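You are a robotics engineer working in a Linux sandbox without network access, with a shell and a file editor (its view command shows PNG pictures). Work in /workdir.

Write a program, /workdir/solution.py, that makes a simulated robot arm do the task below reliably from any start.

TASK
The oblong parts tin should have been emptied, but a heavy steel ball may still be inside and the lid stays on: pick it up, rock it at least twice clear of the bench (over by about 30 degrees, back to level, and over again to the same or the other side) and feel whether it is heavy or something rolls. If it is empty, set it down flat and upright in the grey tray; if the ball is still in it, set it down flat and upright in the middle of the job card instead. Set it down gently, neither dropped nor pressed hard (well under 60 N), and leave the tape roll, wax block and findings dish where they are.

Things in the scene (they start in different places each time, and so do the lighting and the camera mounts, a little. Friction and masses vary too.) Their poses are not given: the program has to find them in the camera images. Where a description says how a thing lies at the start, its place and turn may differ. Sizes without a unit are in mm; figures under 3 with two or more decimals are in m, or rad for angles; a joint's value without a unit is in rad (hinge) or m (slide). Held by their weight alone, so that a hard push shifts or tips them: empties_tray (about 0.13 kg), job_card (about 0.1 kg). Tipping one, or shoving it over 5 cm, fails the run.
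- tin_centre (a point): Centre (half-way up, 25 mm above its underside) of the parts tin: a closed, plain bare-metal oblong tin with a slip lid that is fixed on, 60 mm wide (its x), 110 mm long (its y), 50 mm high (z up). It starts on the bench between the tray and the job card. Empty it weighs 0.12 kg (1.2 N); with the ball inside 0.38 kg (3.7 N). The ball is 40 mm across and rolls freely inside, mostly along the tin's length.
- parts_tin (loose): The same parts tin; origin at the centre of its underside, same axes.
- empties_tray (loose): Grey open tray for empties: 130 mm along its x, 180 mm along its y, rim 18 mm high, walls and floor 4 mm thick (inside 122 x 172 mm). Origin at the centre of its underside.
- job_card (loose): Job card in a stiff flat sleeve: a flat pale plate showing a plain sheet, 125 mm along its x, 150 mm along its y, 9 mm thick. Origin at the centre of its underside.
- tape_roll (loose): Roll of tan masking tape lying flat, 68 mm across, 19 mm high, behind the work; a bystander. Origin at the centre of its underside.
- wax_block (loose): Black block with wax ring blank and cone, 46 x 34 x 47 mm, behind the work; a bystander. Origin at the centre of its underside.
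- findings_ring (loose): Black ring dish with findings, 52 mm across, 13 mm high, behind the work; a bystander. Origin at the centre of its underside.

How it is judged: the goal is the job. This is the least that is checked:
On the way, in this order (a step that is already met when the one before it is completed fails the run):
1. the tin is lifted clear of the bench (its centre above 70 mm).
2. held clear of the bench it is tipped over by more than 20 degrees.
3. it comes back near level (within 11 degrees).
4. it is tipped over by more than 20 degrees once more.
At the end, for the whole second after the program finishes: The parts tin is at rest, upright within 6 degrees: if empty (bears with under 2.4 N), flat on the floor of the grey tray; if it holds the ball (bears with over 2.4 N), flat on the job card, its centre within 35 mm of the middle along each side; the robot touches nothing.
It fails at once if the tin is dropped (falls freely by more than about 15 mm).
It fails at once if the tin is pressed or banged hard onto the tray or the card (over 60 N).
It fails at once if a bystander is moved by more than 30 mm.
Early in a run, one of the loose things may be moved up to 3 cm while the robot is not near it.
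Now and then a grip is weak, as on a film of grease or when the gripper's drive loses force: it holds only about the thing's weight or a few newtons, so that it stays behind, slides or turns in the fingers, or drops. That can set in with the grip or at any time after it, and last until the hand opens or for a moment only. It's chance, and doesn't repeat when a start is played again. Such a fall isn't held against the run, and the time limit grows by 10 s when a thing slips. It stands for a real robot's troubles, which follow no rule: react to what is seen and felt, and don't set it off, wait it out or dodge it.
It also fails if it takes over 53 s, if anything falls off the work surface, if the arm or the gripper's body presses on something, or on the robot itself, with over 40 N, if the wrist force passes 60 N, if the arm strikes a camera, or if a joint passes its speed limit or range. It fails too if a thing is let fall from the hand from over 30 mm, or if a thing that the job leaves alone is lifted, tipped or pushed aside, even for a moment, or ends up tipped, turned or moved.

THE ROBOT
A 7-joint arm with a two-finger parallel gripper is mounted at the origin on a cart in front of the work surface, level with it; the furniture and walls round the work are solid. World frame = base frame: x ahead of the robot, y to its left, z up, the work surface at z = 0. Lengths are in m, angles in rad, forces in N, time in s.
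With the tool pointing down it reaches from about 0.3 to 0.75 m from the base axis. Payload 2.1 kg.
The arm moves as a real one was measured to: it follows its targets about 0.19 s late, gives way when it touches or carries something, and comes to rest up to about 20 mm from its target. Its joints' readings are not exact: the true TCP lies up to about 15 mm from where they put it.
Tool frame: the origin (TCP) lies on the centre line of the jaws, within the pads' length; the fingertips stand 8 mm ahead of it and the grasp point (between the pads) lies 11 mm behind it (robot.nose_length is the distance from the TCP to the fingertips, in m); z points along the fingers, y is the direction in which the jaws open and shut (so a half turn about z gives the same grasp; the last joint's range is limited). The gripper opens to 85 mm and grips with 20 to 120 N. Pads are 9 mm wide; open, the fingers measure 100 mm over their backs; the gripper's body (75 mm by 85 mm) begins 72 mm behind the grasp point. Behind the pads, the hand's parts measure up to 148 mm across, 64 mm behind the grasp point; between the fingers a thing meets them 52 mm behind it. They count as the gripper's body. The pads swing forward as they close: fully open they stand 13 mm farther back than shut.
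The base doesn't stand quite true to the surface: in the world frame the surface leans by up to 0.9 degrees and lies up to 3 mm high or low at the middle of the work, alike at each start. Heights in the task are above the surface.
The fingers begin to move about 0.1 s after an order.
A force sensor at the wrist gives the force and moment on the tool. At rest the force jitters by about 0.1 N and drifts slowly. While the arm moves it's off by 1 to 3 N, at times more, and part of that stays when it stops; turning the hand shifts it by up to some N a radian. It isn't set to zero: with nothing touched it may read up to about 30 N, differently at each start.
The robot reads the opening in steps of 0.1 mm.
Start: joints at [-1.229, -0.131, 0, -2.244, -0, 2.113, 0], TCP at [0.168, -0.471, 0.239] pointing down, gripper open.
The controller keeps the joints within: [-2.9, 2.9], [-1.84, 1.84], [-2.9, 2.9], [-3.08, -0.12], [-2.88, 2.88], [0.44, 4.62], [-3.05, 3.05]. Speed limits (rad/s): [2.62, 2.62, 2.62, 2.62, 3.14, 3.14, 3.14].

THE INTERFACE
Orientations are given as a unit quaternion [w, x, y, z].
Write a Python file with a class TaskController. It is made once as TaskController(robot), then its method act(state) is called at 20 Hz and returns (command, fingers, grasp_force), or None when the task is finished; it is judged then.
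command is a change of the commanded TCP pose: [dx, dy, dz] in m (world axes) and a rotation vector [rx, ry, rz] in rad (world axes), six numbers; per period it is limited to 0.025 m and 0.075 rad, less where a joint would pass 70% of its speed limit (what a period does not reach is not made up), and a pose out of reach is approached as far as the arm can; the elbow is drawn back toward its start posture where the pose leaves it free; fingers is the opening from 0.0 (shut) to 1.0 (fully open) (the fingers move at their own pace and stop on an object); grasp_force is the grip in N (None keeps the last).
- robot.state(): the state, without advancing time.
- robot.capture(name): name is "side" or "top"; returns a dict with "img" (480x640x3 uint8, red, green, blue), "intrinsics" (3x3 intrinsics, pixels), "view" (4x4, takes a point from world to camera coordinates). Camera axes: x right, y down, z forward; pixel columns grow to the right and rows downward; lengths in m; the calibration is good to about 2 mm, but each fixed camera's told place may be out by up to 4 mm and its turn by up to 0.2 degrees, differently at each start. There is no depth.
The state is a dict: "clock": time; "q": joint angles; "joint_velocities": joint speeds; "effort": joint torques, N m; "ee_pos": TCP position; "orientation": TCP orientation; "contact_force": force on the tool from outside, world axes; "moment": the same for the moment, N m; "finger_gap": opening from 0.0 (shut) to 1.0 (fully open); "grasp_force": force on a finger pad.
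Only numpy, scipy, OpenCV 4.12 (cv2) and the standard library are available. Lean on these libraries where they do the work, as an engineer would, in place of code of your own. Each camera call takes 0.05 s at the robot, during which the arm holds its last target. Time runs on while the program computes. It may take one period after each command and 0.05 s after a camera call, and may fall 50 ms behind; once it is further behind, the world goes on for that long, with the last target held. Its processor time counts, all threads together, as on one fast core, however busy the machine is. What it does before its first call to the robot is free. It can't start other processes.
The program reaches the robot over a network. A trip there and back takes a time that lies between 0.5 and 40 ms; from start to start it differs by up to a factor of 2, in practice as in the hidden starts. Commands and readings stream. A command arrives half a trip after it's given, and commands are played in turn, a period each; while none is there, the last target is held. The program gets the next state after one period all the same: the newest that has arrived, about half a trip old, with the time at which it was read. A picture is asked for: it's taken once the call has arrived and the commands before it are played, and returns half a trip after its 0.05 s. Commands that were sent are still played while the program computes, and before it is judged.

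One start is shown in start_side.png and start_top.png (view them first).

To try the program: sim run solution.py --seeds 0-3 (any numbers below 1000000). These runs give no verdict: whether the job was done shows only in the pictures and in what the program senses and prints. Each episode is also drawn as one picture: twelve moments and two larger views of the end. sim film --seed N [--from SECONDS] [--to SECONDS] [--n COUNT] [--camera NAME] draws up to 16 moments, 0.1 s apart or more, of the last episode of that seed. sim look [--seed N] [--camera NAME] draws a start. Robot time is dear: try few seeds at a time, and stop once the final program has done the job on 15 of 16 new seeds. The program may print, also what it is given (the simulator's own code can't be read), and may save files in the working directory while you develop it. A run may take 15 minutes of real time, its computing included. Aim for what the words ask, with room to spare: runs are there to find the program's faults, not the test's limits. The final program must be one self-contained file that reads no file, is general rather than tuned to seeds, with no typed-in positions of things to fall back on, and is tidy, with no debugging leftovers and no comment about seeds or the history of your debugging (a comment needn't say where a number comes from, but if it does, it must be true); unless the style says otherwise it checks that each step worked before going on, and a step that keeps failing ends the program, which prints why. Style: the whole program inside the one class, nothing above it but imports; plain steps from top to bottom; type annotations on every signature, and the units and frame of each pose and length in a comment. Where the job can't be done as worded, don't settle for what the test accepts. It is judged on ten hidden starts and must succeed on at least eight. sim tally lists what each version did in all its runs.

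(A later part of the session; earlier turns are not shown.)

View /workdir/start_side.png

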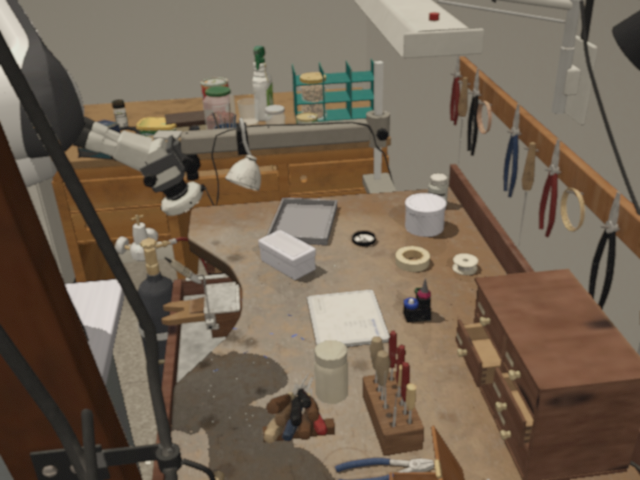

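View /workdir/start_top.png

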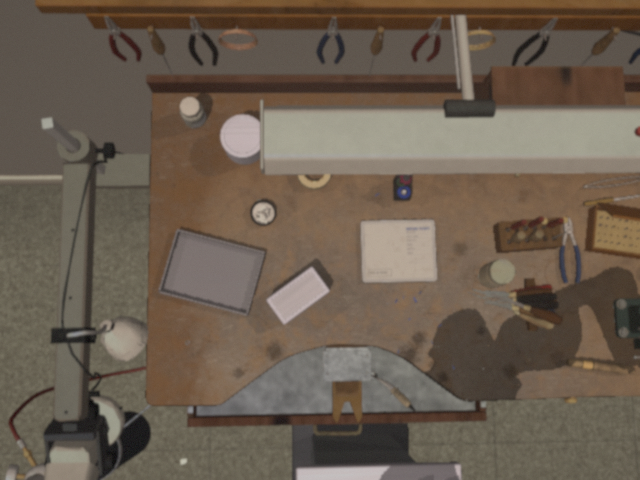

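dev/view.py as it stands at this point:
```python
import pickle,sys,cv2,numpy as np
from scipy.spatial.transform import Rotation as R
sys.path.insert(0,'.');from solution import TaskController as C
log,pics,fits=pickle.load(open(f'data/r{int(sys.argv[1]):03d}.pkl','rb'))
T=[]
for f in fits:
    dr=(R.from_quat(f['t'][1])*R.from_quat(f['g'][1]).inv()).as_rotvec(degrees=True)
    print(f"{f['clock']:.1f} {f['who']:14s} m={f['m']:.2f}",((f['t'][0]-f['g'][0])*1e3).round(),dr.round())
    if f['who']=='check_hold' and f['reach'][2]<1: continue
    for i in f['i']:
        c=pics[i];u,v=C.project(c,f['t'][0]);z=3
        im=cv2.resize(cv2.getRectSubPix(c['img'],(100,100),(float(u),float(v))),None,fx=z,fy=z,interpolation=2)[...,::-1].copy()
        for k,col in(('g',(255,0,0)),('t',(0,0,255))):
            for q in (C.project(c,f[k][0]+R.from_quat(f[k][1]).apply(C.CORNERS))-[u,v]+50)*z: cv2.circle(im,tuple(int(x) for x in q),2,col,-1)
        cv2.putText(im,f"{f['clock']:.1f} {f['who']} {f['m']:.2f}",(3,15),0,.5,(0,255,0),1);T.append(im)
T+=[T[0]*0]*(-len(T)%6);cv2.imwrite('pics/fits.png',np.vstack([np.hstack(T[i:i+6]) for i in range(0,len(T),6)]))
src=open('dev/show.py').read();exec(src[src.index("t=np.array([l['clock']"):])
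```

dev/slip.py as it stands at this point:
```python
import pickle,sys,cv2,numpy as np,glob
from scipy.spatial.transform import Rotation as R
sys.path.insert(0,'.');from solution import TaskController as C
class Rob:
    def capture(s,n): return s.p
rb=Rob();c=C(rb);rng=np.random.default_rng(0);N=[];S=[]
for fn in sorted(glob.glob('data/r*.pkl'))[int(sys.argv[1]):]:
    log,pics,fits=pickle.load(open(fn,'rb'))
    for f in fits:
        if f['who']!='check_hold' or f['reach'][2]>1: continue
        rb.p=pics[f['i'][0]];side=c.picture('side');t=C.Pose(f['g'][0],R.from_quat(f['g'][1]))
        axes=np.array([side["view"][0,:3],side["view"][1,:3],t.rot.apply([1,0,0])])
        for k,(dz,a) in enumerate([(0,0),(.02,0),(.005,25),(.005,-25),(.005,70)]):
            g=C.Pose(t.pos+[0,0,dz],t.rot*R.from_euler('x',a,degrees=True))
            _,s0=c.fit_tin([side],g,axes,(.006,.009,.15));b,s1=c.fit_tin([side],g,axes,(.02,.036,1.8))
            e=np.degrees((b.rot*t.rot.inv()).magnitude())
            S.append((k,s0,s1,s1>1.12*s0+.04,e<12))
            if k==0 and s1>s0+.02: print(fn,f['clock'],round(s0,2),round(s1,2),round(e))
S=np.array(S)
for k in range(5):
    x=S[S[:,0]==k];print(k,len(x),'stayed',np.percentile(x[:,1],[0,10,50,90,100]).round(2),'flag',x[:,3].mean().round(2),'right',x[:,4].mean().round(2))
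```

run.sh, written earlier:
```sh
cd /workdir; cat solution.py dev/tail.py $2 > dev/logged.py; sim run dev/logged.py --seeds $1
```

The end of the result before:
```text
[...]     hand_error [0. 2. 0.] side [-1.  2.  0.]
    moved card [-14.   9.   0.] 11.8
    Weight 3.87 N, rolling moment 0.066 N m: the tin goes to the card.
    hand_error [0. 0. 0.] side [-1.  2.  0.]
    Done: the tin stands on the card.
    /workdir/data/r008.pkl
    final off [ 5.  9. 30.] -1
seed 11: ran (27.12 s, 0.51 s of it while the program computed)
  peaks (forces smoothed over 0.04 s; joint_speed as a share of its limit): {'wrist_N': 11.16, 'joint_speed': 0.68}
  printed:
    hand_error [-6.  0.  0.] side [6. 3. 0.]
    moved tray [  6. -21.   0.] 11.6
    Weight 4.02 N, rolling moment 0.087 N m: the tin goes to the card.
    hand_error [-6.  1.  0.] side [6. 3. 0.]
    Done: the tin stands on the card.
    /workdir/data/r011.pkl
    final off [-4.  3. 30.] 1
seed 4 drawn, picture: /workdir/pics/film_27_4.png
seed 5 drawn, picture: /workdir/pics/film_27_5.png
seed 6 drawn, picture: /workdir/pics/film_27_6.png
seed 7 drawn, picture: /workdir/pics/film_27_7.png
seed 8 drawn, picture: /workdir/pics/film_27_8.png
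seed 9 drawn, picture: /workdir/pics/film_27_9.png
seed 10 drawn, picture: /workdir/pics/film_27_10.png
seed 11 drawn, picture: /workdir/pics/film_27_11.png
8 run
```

```bash
cd /workdir; python dev/view.py 10; cp pics/fits.png pics/a.png; python dev/view.py 7; python dev/slip.py 4; sim film --seed 6 --from 9 --to 19 --n 16
```

View /workdir/pics/fits.png

View /workdir/pics/plot.png

View /workdir/pics/a.png

```text
1.4 survey         m=2.04 [-1.  1.  0.] [0. 0. 0.]
1.4 survey         m=1.51 [  1. -10.   0.] [0. 0. 0.]
4.0 line_up        m=1.33 [0. 1. 0.] [ 0.  0. -1.]
7.3 grasp          m=1.12 [-3.  2.  0.] [0. 0. 0.]
8.8 check_hold     m=0.91 [-0. -0. -0.] [4. 1. 0.]
8.8 check_hold     m=0.91 [-0. -0. -0.] [4. 1. 0.]
11.4 check_hold     m=1.02 [ 2. -1. -0.] [ 2.  1. -0.]
11.4 check_hold     m=0.86 [1. 2. 4.] [ 9.  3. -0.]
13.2 check_hold     m=0.91 [ 0. -0. -0.] [ 4.  2. -0.]
13.2 check_hold     m=0.91 [ 0. -0. -0.] [ 4.  2. -0.]
15.2 check_hold     m=1.12 [1. 1. 1.] [-1. -0.  0.]
15.2 check_hold     m=1.12 [1. 1. 1.] [-1. -0.  0.]
17.0 check_hold     m=0.90 [ 1. -2. -3.] [-4. -2.  0.]
17.0 check_hold     m=0.90 [ 1. -2. -3.] [-4. -2.  0.]
21.2 check_hold     m=1.19 [-3. -2. -3.] [-2.  1.  0.]
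21.2 check_hold     m=1.19 [-3. -2. -3.] [-2.  1.  0.]
26.6 find_tin_again m=1.34 [ -2. -10.   0.] [0. 0. 0.]
26.6 find_tin_again m=0.56 [-1.  8.  0.] [ 0.  0. -1.]
26.6 find_tin_again m=1.38 [0. 0. 0.] [ 1. -0. -0.]
1.3 survey         m=1.95 [-1.  1.  0.] [ 0.  0. -1.]
1.3 survey         m=1.41 [ 2. -2.  0.] [0. 0. 0.]
4.7 line_up        m=1.31 [ 0. -1.  0.] [ 0.  0. -1.]
7.9 grasp          m=1.08 [-4.  0.  0.] [0. 0. 0.]
9.4 check_hold     m=1.00 [0. 3. 6.] [ 6. -1.  0.]
9.4 check_hold     m=1.00 [0. 3. 6.] [ 6. -1.  0.]
12.0 check_hold     m=0.68 [2. 4. 6.] [ 2. -0.  0.]
12.0 check_hold     m=0.81 [  1.  -8. -13.] [-71.   7.  -1.]
19.5 find_tin_again m=1.68 [14. 25.  0.] [ 0.  0. -4.]
19.5 find_tin_again m=0.53 [ 7. -1.  0.] [0. 0. 2.]
19.5 find_tin_again m=1.73 [0. 0. 2.] [ 2. -0.  0.]
22.6 line_up        m=1.30 [ 0. -3.  0.] [0. 0. 0.]
25.8 grasp          m=1.07 [-3.  1.  0.] [0. 0. 0.]
27.3 check_hold     m=0.96 [0. 0. 0.] [-1.  0. -0.]
27.3 check_hold     m=0.96 [0. 0. 0.] [-1.  0. -0.]
30.0 check_hold     m=0.84 [1. 3. 5.] [ 2. -0.  0.]
30.0 check_hold     m=0.84 [1. 3. 5.] [ 2. -0.  0.]
31.7 check_hold     m=0.73 [ 1. -1. -2.] [-2.  0. -0.]
31.7 check_hold     m=0.73 [ 1. -1. -2.] [-2.  0. -0.]
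33.8 check_hold     m=1.10 [-2. -2. -4.] [-8.  1.  0.]
33.8 check_hold     m=1.17 [-1.  6. 10.] [ 9. -1. -0.]
35.5 check_hold     m=1.05 [-0.  3.  5.] [ 6. -1. -0.]
35.5 check_hold     m=1.05 [-0.  3.  5.] [ 6. -1. -0.]
37.7 check_hold     m=0.88 [1. 0. 0.] [ 1. -0.  0.]
37.7 check_hold     m=0.88 [1. 0. 0.] [ 1. -0.  0.]
43.5 find_tin_again m=1.44 [-0.  0.  0.] [0. 0. 1.]
43.5 find_tin_again m=0.57 [ -7. -38.   0.] [ 0. -0. 11.]
43.5 find_tin_again m=1.48 [ 1.  3. -4.] [ 7. -1.  0.]
data/r004.pkl 15.4917 0.92 0.97 14
data/r005.pkl 15.7667 0.87 0.93 19
data/r007.pkl 12.025 0.68 0.81 72
data/r007.pkl 33.7583 1.1 1.17 9
0 50 stayed [0.68 0.75 1.   1.13 1.19] flag 0.02 right 0.92
1 50 stayed [0.34 0.44 0.62 0.94 1.18] flag 0.76 right 0.88
2 50 stayed [0.4  0.47 0.62 0.77 0.87] flag 0.92 right 0.88
3 50 stayed [0.1  0.27 0.47 0.68 0.75] flag 1.0 right 0.84
4 50 stayed [0.26 0.35 0.54 0.72 0.97] flag 0.98 right 0.9
picture: /workdir/pics/part_0_6.png
```

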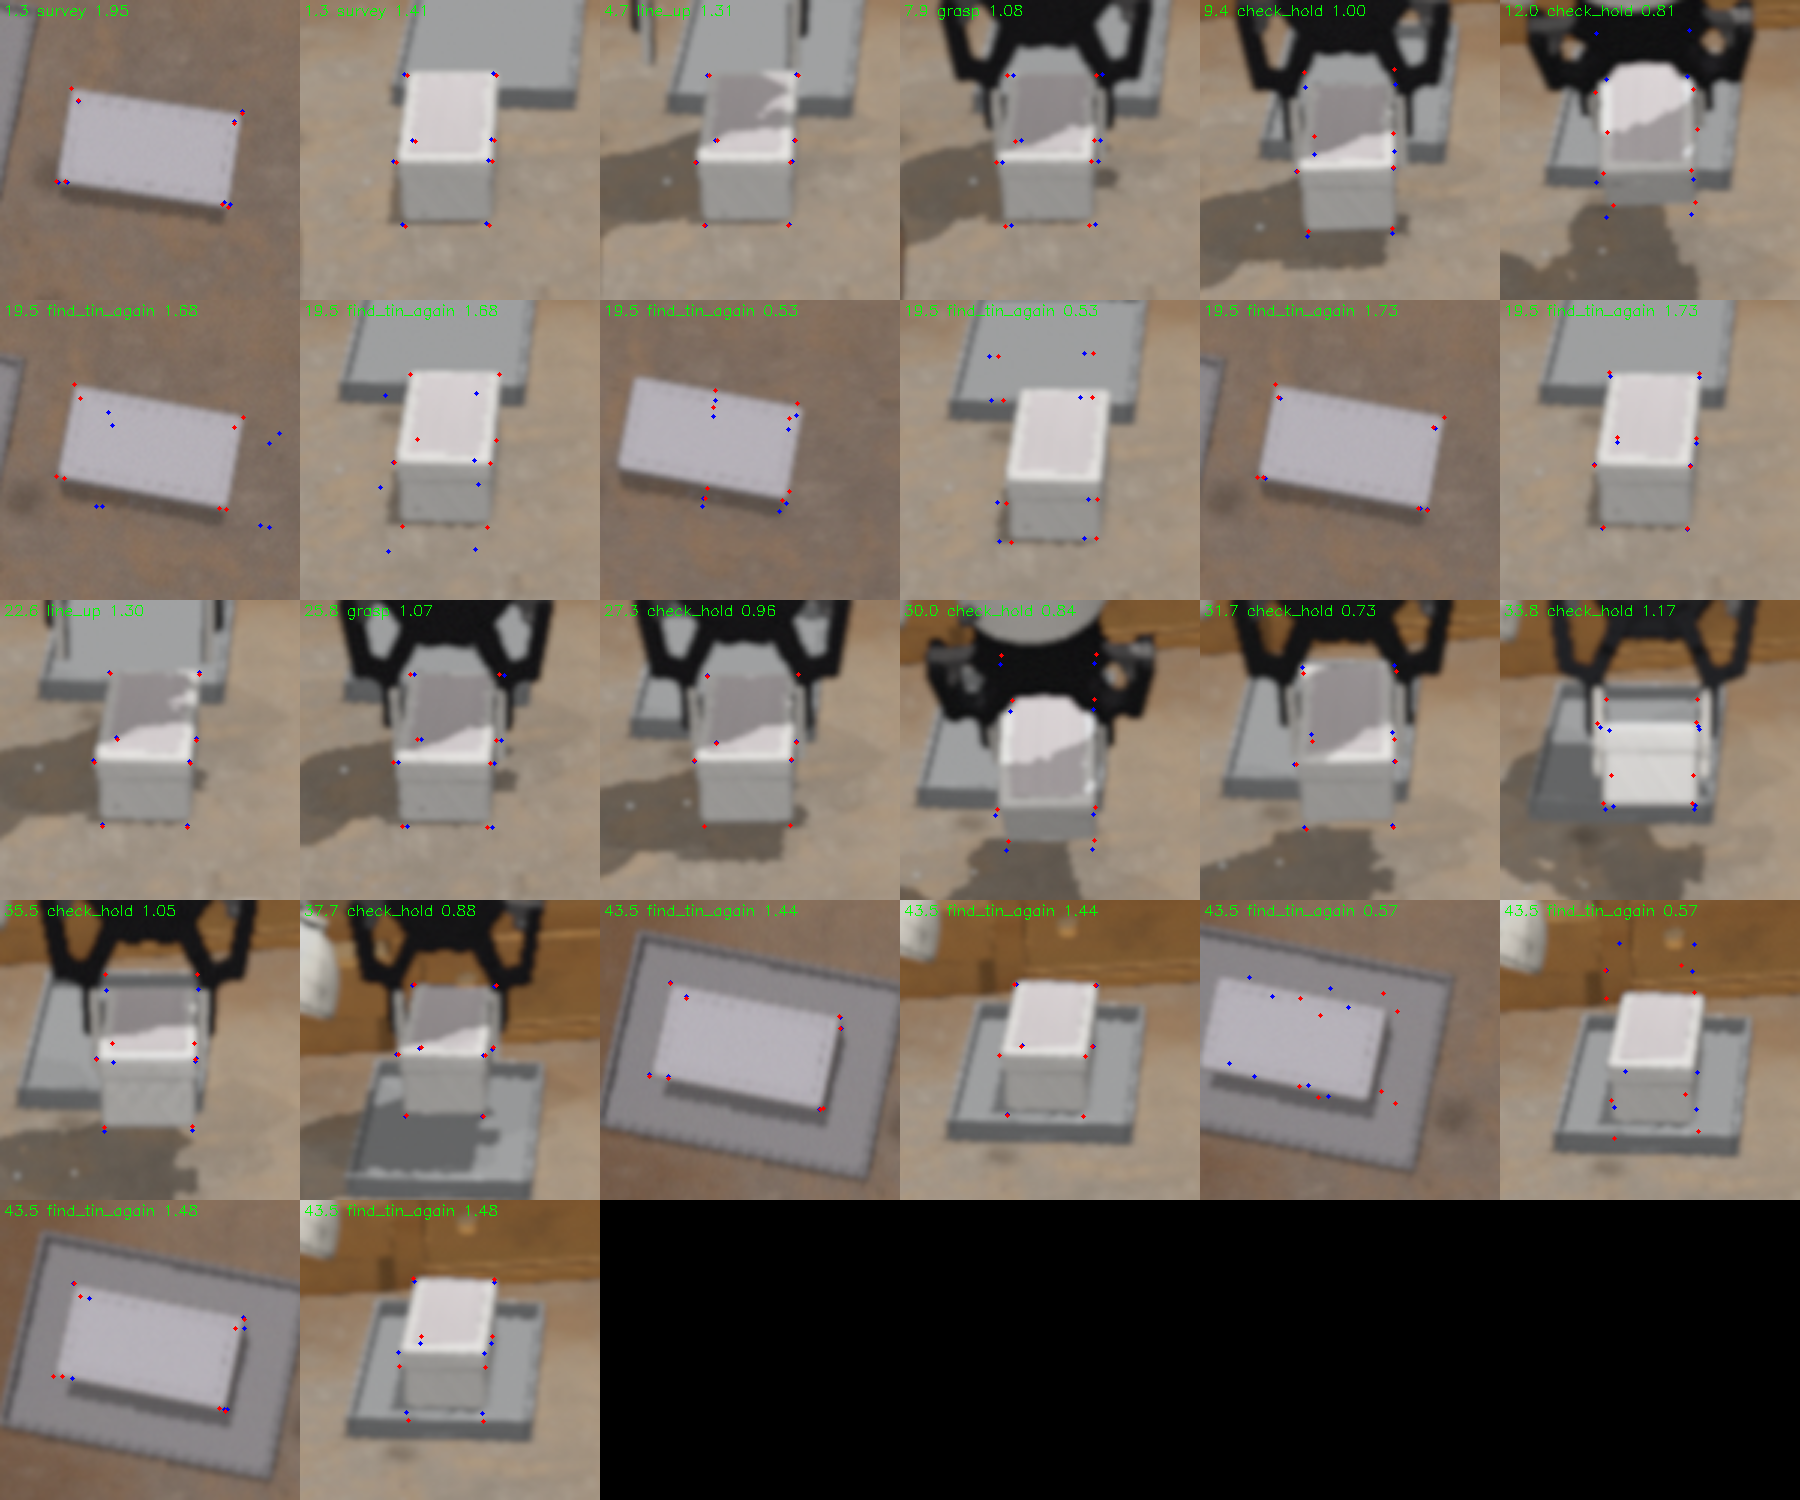

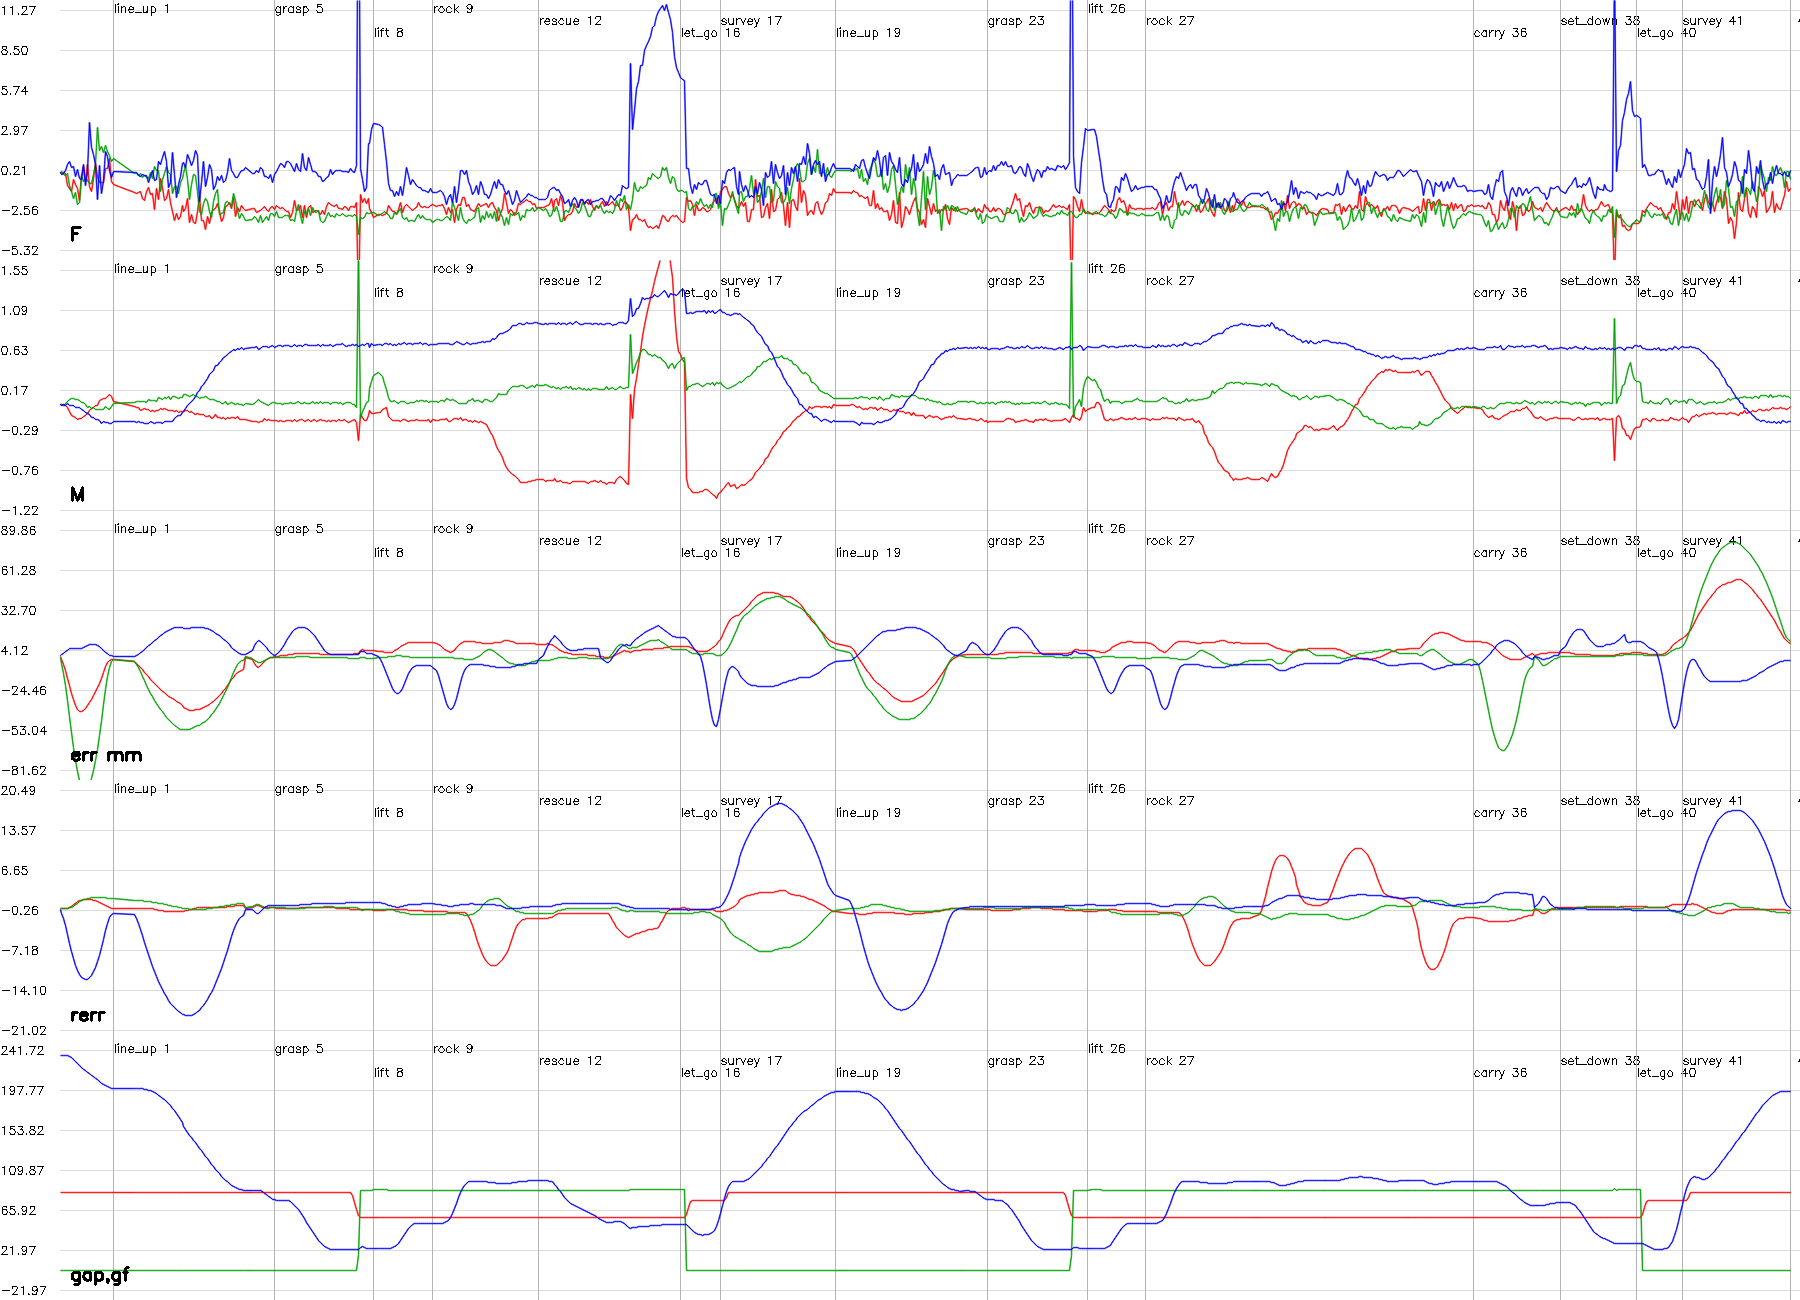

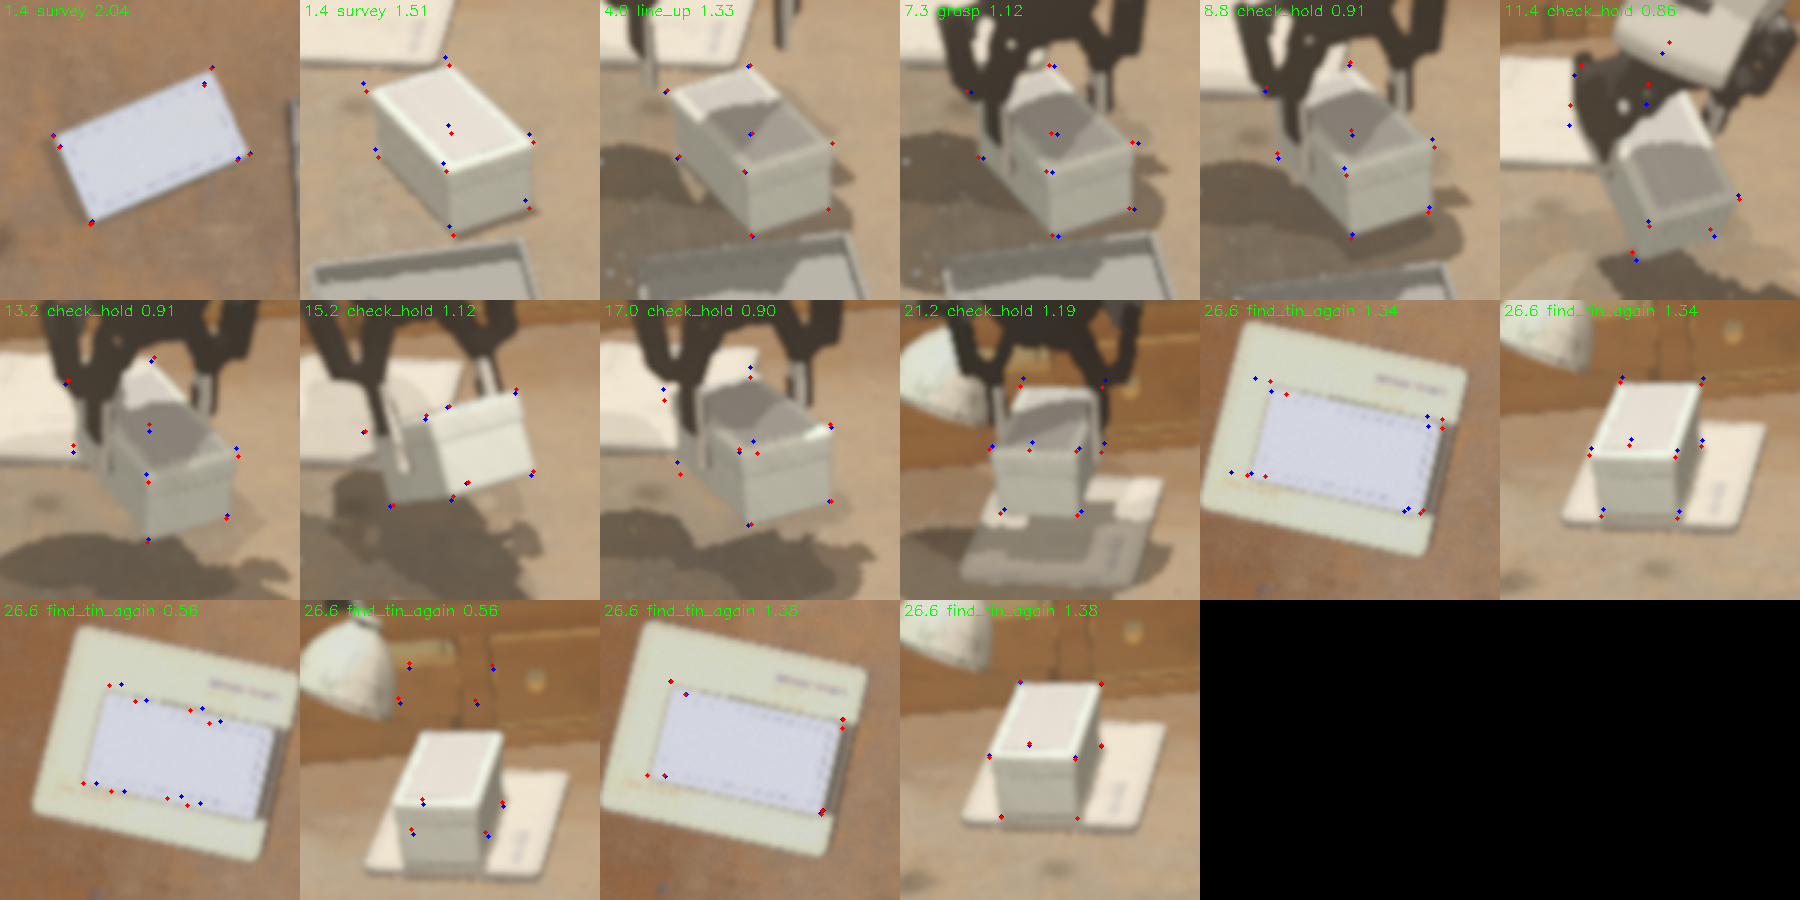

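```bash
cd /workdir; cat > dev/t1.py <<'E'
Logged=TaskController
class TaskController(Logged):
    def job(s):
        s.aim=s.hand()
        yield from s.survey();yield from s.line_up();yield from s.grasp()
        s.held=None
        for f,g in [(0.05,20),(0,20),(.6,20),(.66,20),(.67,20),(.675,20),(.68,20),(.684,20),(.688,20),(.692,20),(.7,20),(.72,20),(0,20),(0,80),(0,20)]:
            s.fingers,s.grip=f,g
            yield from s.wait(.4)
            print(f,g,round(s.gap()*1e3,1),round(s.state['grasp_force'],1))
E
bash dev/run.sh 6 dev/t1.py
python - <<'E'
import pickle,numpy as np
for n in (10,8):
  log,pics,fits=pickle.load(open(f'data/r{n:03d}.pkl','rb'))
  for l in log[::5]:
    if 18.5<l['clock']<25: print(round(l['clock'],1),l['ph'],(l['ee_pos']*1e3).round(),(l['cp']*1e3).round(),round(l['finger_gap']*85),l['contact_force'].round(1))
for n in range(12):
  log,pics,fits=pickle.load(open(f'data/r{n:03d}.pkl','rb'))
  p=[p for p in pics if p['who']=='grasp'][0];print(np.percentile(p['img'][100:350,200:450,0],[.2,1,3,5,10,50]))
E
```

```text
seed 6: ran (15.27 s, 0.33 s of it while the program computed)
  peaks (forces smoothed over 0.04 s; joint_speed as a share of its limit): {'wrist_N': 13.63, 'joint_speed': 0.25}
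  printed:
    hand_error [0. 0. 0.] side [ 2. -2.  0.]
    0.05 20 57.4 88.0
    0 20 57.4 88.0
    0.6 20 57.4 88.1
    0.66 20 59.3 15.9
    0.67 20 59.4 10.2
    0.675 20 59.2 22.2
    0.68 20 59.4 9.9
    0.684 20 59.4 9.9
    0.688 20 59.2 22.2
    0.692 20 59.2 22.2
    0.7 20 59.5 7.1
    0.72 20 61.2 0.0
    0 20 59.0 23.9
    0 80 57.3 89.2
    0 20 57.3 89.2
    /workdir/data/r012.pkl
seed 6 drawn, picture: /workdir/pics/film_28_6.png
1 run
18.6 carry [493. 305.  68.] [490. 315.  75.] 57 [-0.6  3.4  8.3]
18.9 carry [494. 309.  67.] [493. 312.  69.] 57 [-1.2  2.5  8.2]
19.1 carry [494. 312.  68.] [490. 316.  75.] 57 [-1.6  1.8  8.4]
19.4 carry [495. 314.  70.] [490. 316.  75.] 57 [-0.9  2.5  8.5]
19.6 carry [495. 315.  70.] [490. 316.  75.] 57 [-1.1  2.4  8.4]
19.9 carry [493. 317.  72.] [490. 316.  75.] 57 [-1.6  2.5  8.7]
20.1 carry [493. 318.  73.] [491. 317.  74.] 57 [-1.4  2.3  8.2]
20.4 carry [493. 318.  74.] [490. 316.  75.] 57 [-1.5  1.7  8.1]
20.6 carry [493. 318.  75.] [493. 318.  75.] 57 [-1.3  2.2  8.1]
20.9 carry [492. 318.  75.] [490. 316.  75.] 57 [-1.1  2.5  8.2]
21.1 carry [489. 316.  74.] [490. 316.  75.] 57 [-1.1  2.   8.2]
21.5 set_down [489. 316.  75.] [490. 316.  63.] 57 [-1.1  2.1  8.2]
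21.7 set_down [483. 313.  69.] [490. 316.  48.] 57 [-2.1  2.2  8.3]
22.0 set_down [481. 311.  57.] [490. 316.  40.] 57 [-1.4  1.7  8.1]
22.2 set_down [480. 311.  47.] [490. 316.  33.] 57 [-1.3  1.5  8.2]
22.5 set_down [481. 312.  42.] [490. 316.  27.] 57 [-0.8  2.4  8.1]
22.7 set_down [481. 312.  37.] [490. 316.  21.] 57 [-2.3  1.4 13.6]
23.0 set_down [482. 313.  36.] [490. 316.  21.] 57 [-2.2  1.  14.1]
23.2 let_go [482. 313.  36.] [490. 316.  21.] 57 [-2.5  1.3 14.7]
23.5 let_go [482. 313.  36.] [490. 316.  21.] 76 [-1.2  2.1 12.2]
23.7 let_go [482. 313.  36.] [490. 316.  22.] 76 [-1.3  2.  12.2]
24.0 let_go [483. 313.  36.] [490. 316.  60.] 76 [-1.4  1.9 11.3]
24.2 let_go [488. 316.  61.] [490. 316.  98.] 76 [-1.9  2.3 11.4]
24.5 survey [490. 317. 106.] [486. 303. 103.] 81 [-0.4  1.8 13.3]
24.7 survey [487. 306. 113.] [468. 255. 112.] 85 [-0.5  2.6 11. ]
25.0 survey [473. 259. 116.] [441. 182. 126.] 85 [-0.   3.1 11.8]
18.6 carry [529. 296.  79.] [526. 336.  77.] 57 [ 5.3 23.1  8.4]
18.9 carry [518. 330.  73.] [524. 344.  76.] 57 [ 5.7 24.8 10.3]
19.1 carry [517. 338.  71.] [518. 338.  71.] 57 [ 6.2 23.8 10. ]
19.5 carry [521. 337.  72.] [524. 346.  76.] 57 [ 6.9 23.2 10.8]
19.7 carry [526. 343.  76.] [524. 346.  76.] 57 [ 6.6 24.  10.5]
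20.0 carry [527. 343.  76.] [524. 345.  76.] 57 [ 6.1 23.1 10.3]
20.2 carry [527. 344.  76.] [524. 346.  76.] 57 [ 6.3 23.5 10.5]
20.5 set_down [526. 344.  76.] [524. 346.  70.] 57 [ 6.4 23.4 10.6]
20.8 set_down [527. 345.  72.] [524. 346.  55.] 57 [ 6.6 23.1 10.2]
21.0 set_down [527. 345.  57.] [524. 346.  44.] 57 [ 6.5 23.5 10.7]
21.3 set_down [527. 345.  43.] [524. 346.  37.] 57 [ 6.  23.3 10.2]
21.5 set_down [527. 345.  38.] [524. 346.  31.] 57 [ 6.8 23.7 10. ]
21.8 set_down [528. 346.  37.] [524. 346.  25.] 57 [ 6.  22.9 14.3]
22.0 set_down [528. 346.  37.] [524. 346.  29.] 57 [ 5.3 22.4 17.4]
22.3 let_go [528. 346.  37.] [524. 346.  29.] 61 [ 6.4 23.3 14. ]
22.5 let_go [529. 347.  36.] [524. 346.  29.] 76 [ 6.4 23.5 14.1]
22.8 let_go [529. 347.  36.] [524. 346.  50.] 76 [ 6.5 23.5 14. ]
23.0 let_go [534. 350.  47.] [524. 346.  94.] 76 [ 6.5 23.9 13.5]
23.3 survey [538. 352.  90.] [522. 342. 101.] 76 [ 7.2 23.5 15.4]
23.5 survey [538. 350. 107.] [513. 319. 105.] 85 [ 6.2 24.5 14.6]
23.8 survey [531. 327. 103.] [497. 280. 112.] 85 [ 7.2 24.5 14. ]
24.0 survey [518. 288. 111.] [476. 228. 122.] 85 [ 7.  23.9 13.4]
24.3 survey [497. 237. 122.] [450. 167. 133.] 85 [ 8.1 22.4 14.9]
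24.5 survey [471. 175. 134.] [423. 100. 145.] 85 [ 6.4 21.8 15. ]
24.8 survey [445. 108. 146.] [395.  32. 157.] 85 [ 7.2 23.4 15. ]
[ 19.  20.  23.  49.  78. 144.]
[ 22.  24.  34.  63. 100. 158.]
[ 22.  23.  25.  51.  81. 148.]
[ 24.  26.  29.  56.  91. 162.]
[ 45.  46.  50.  64.  89. 149.]
[ 16.  18.  23.  47.  89. 161.]
[ 20.  25.  41.  67.  97. 165.]
[ 17.  19.  23.  50.  88. 150.]
[ 63.  66.  73.  79. 108. 151.]
[ 58.  59.  62.  77. 103. 169.]
[ 62.  64.  68.  81. 105. 168.]
[ 59.  62.  65.  74. 100. 148.]
```

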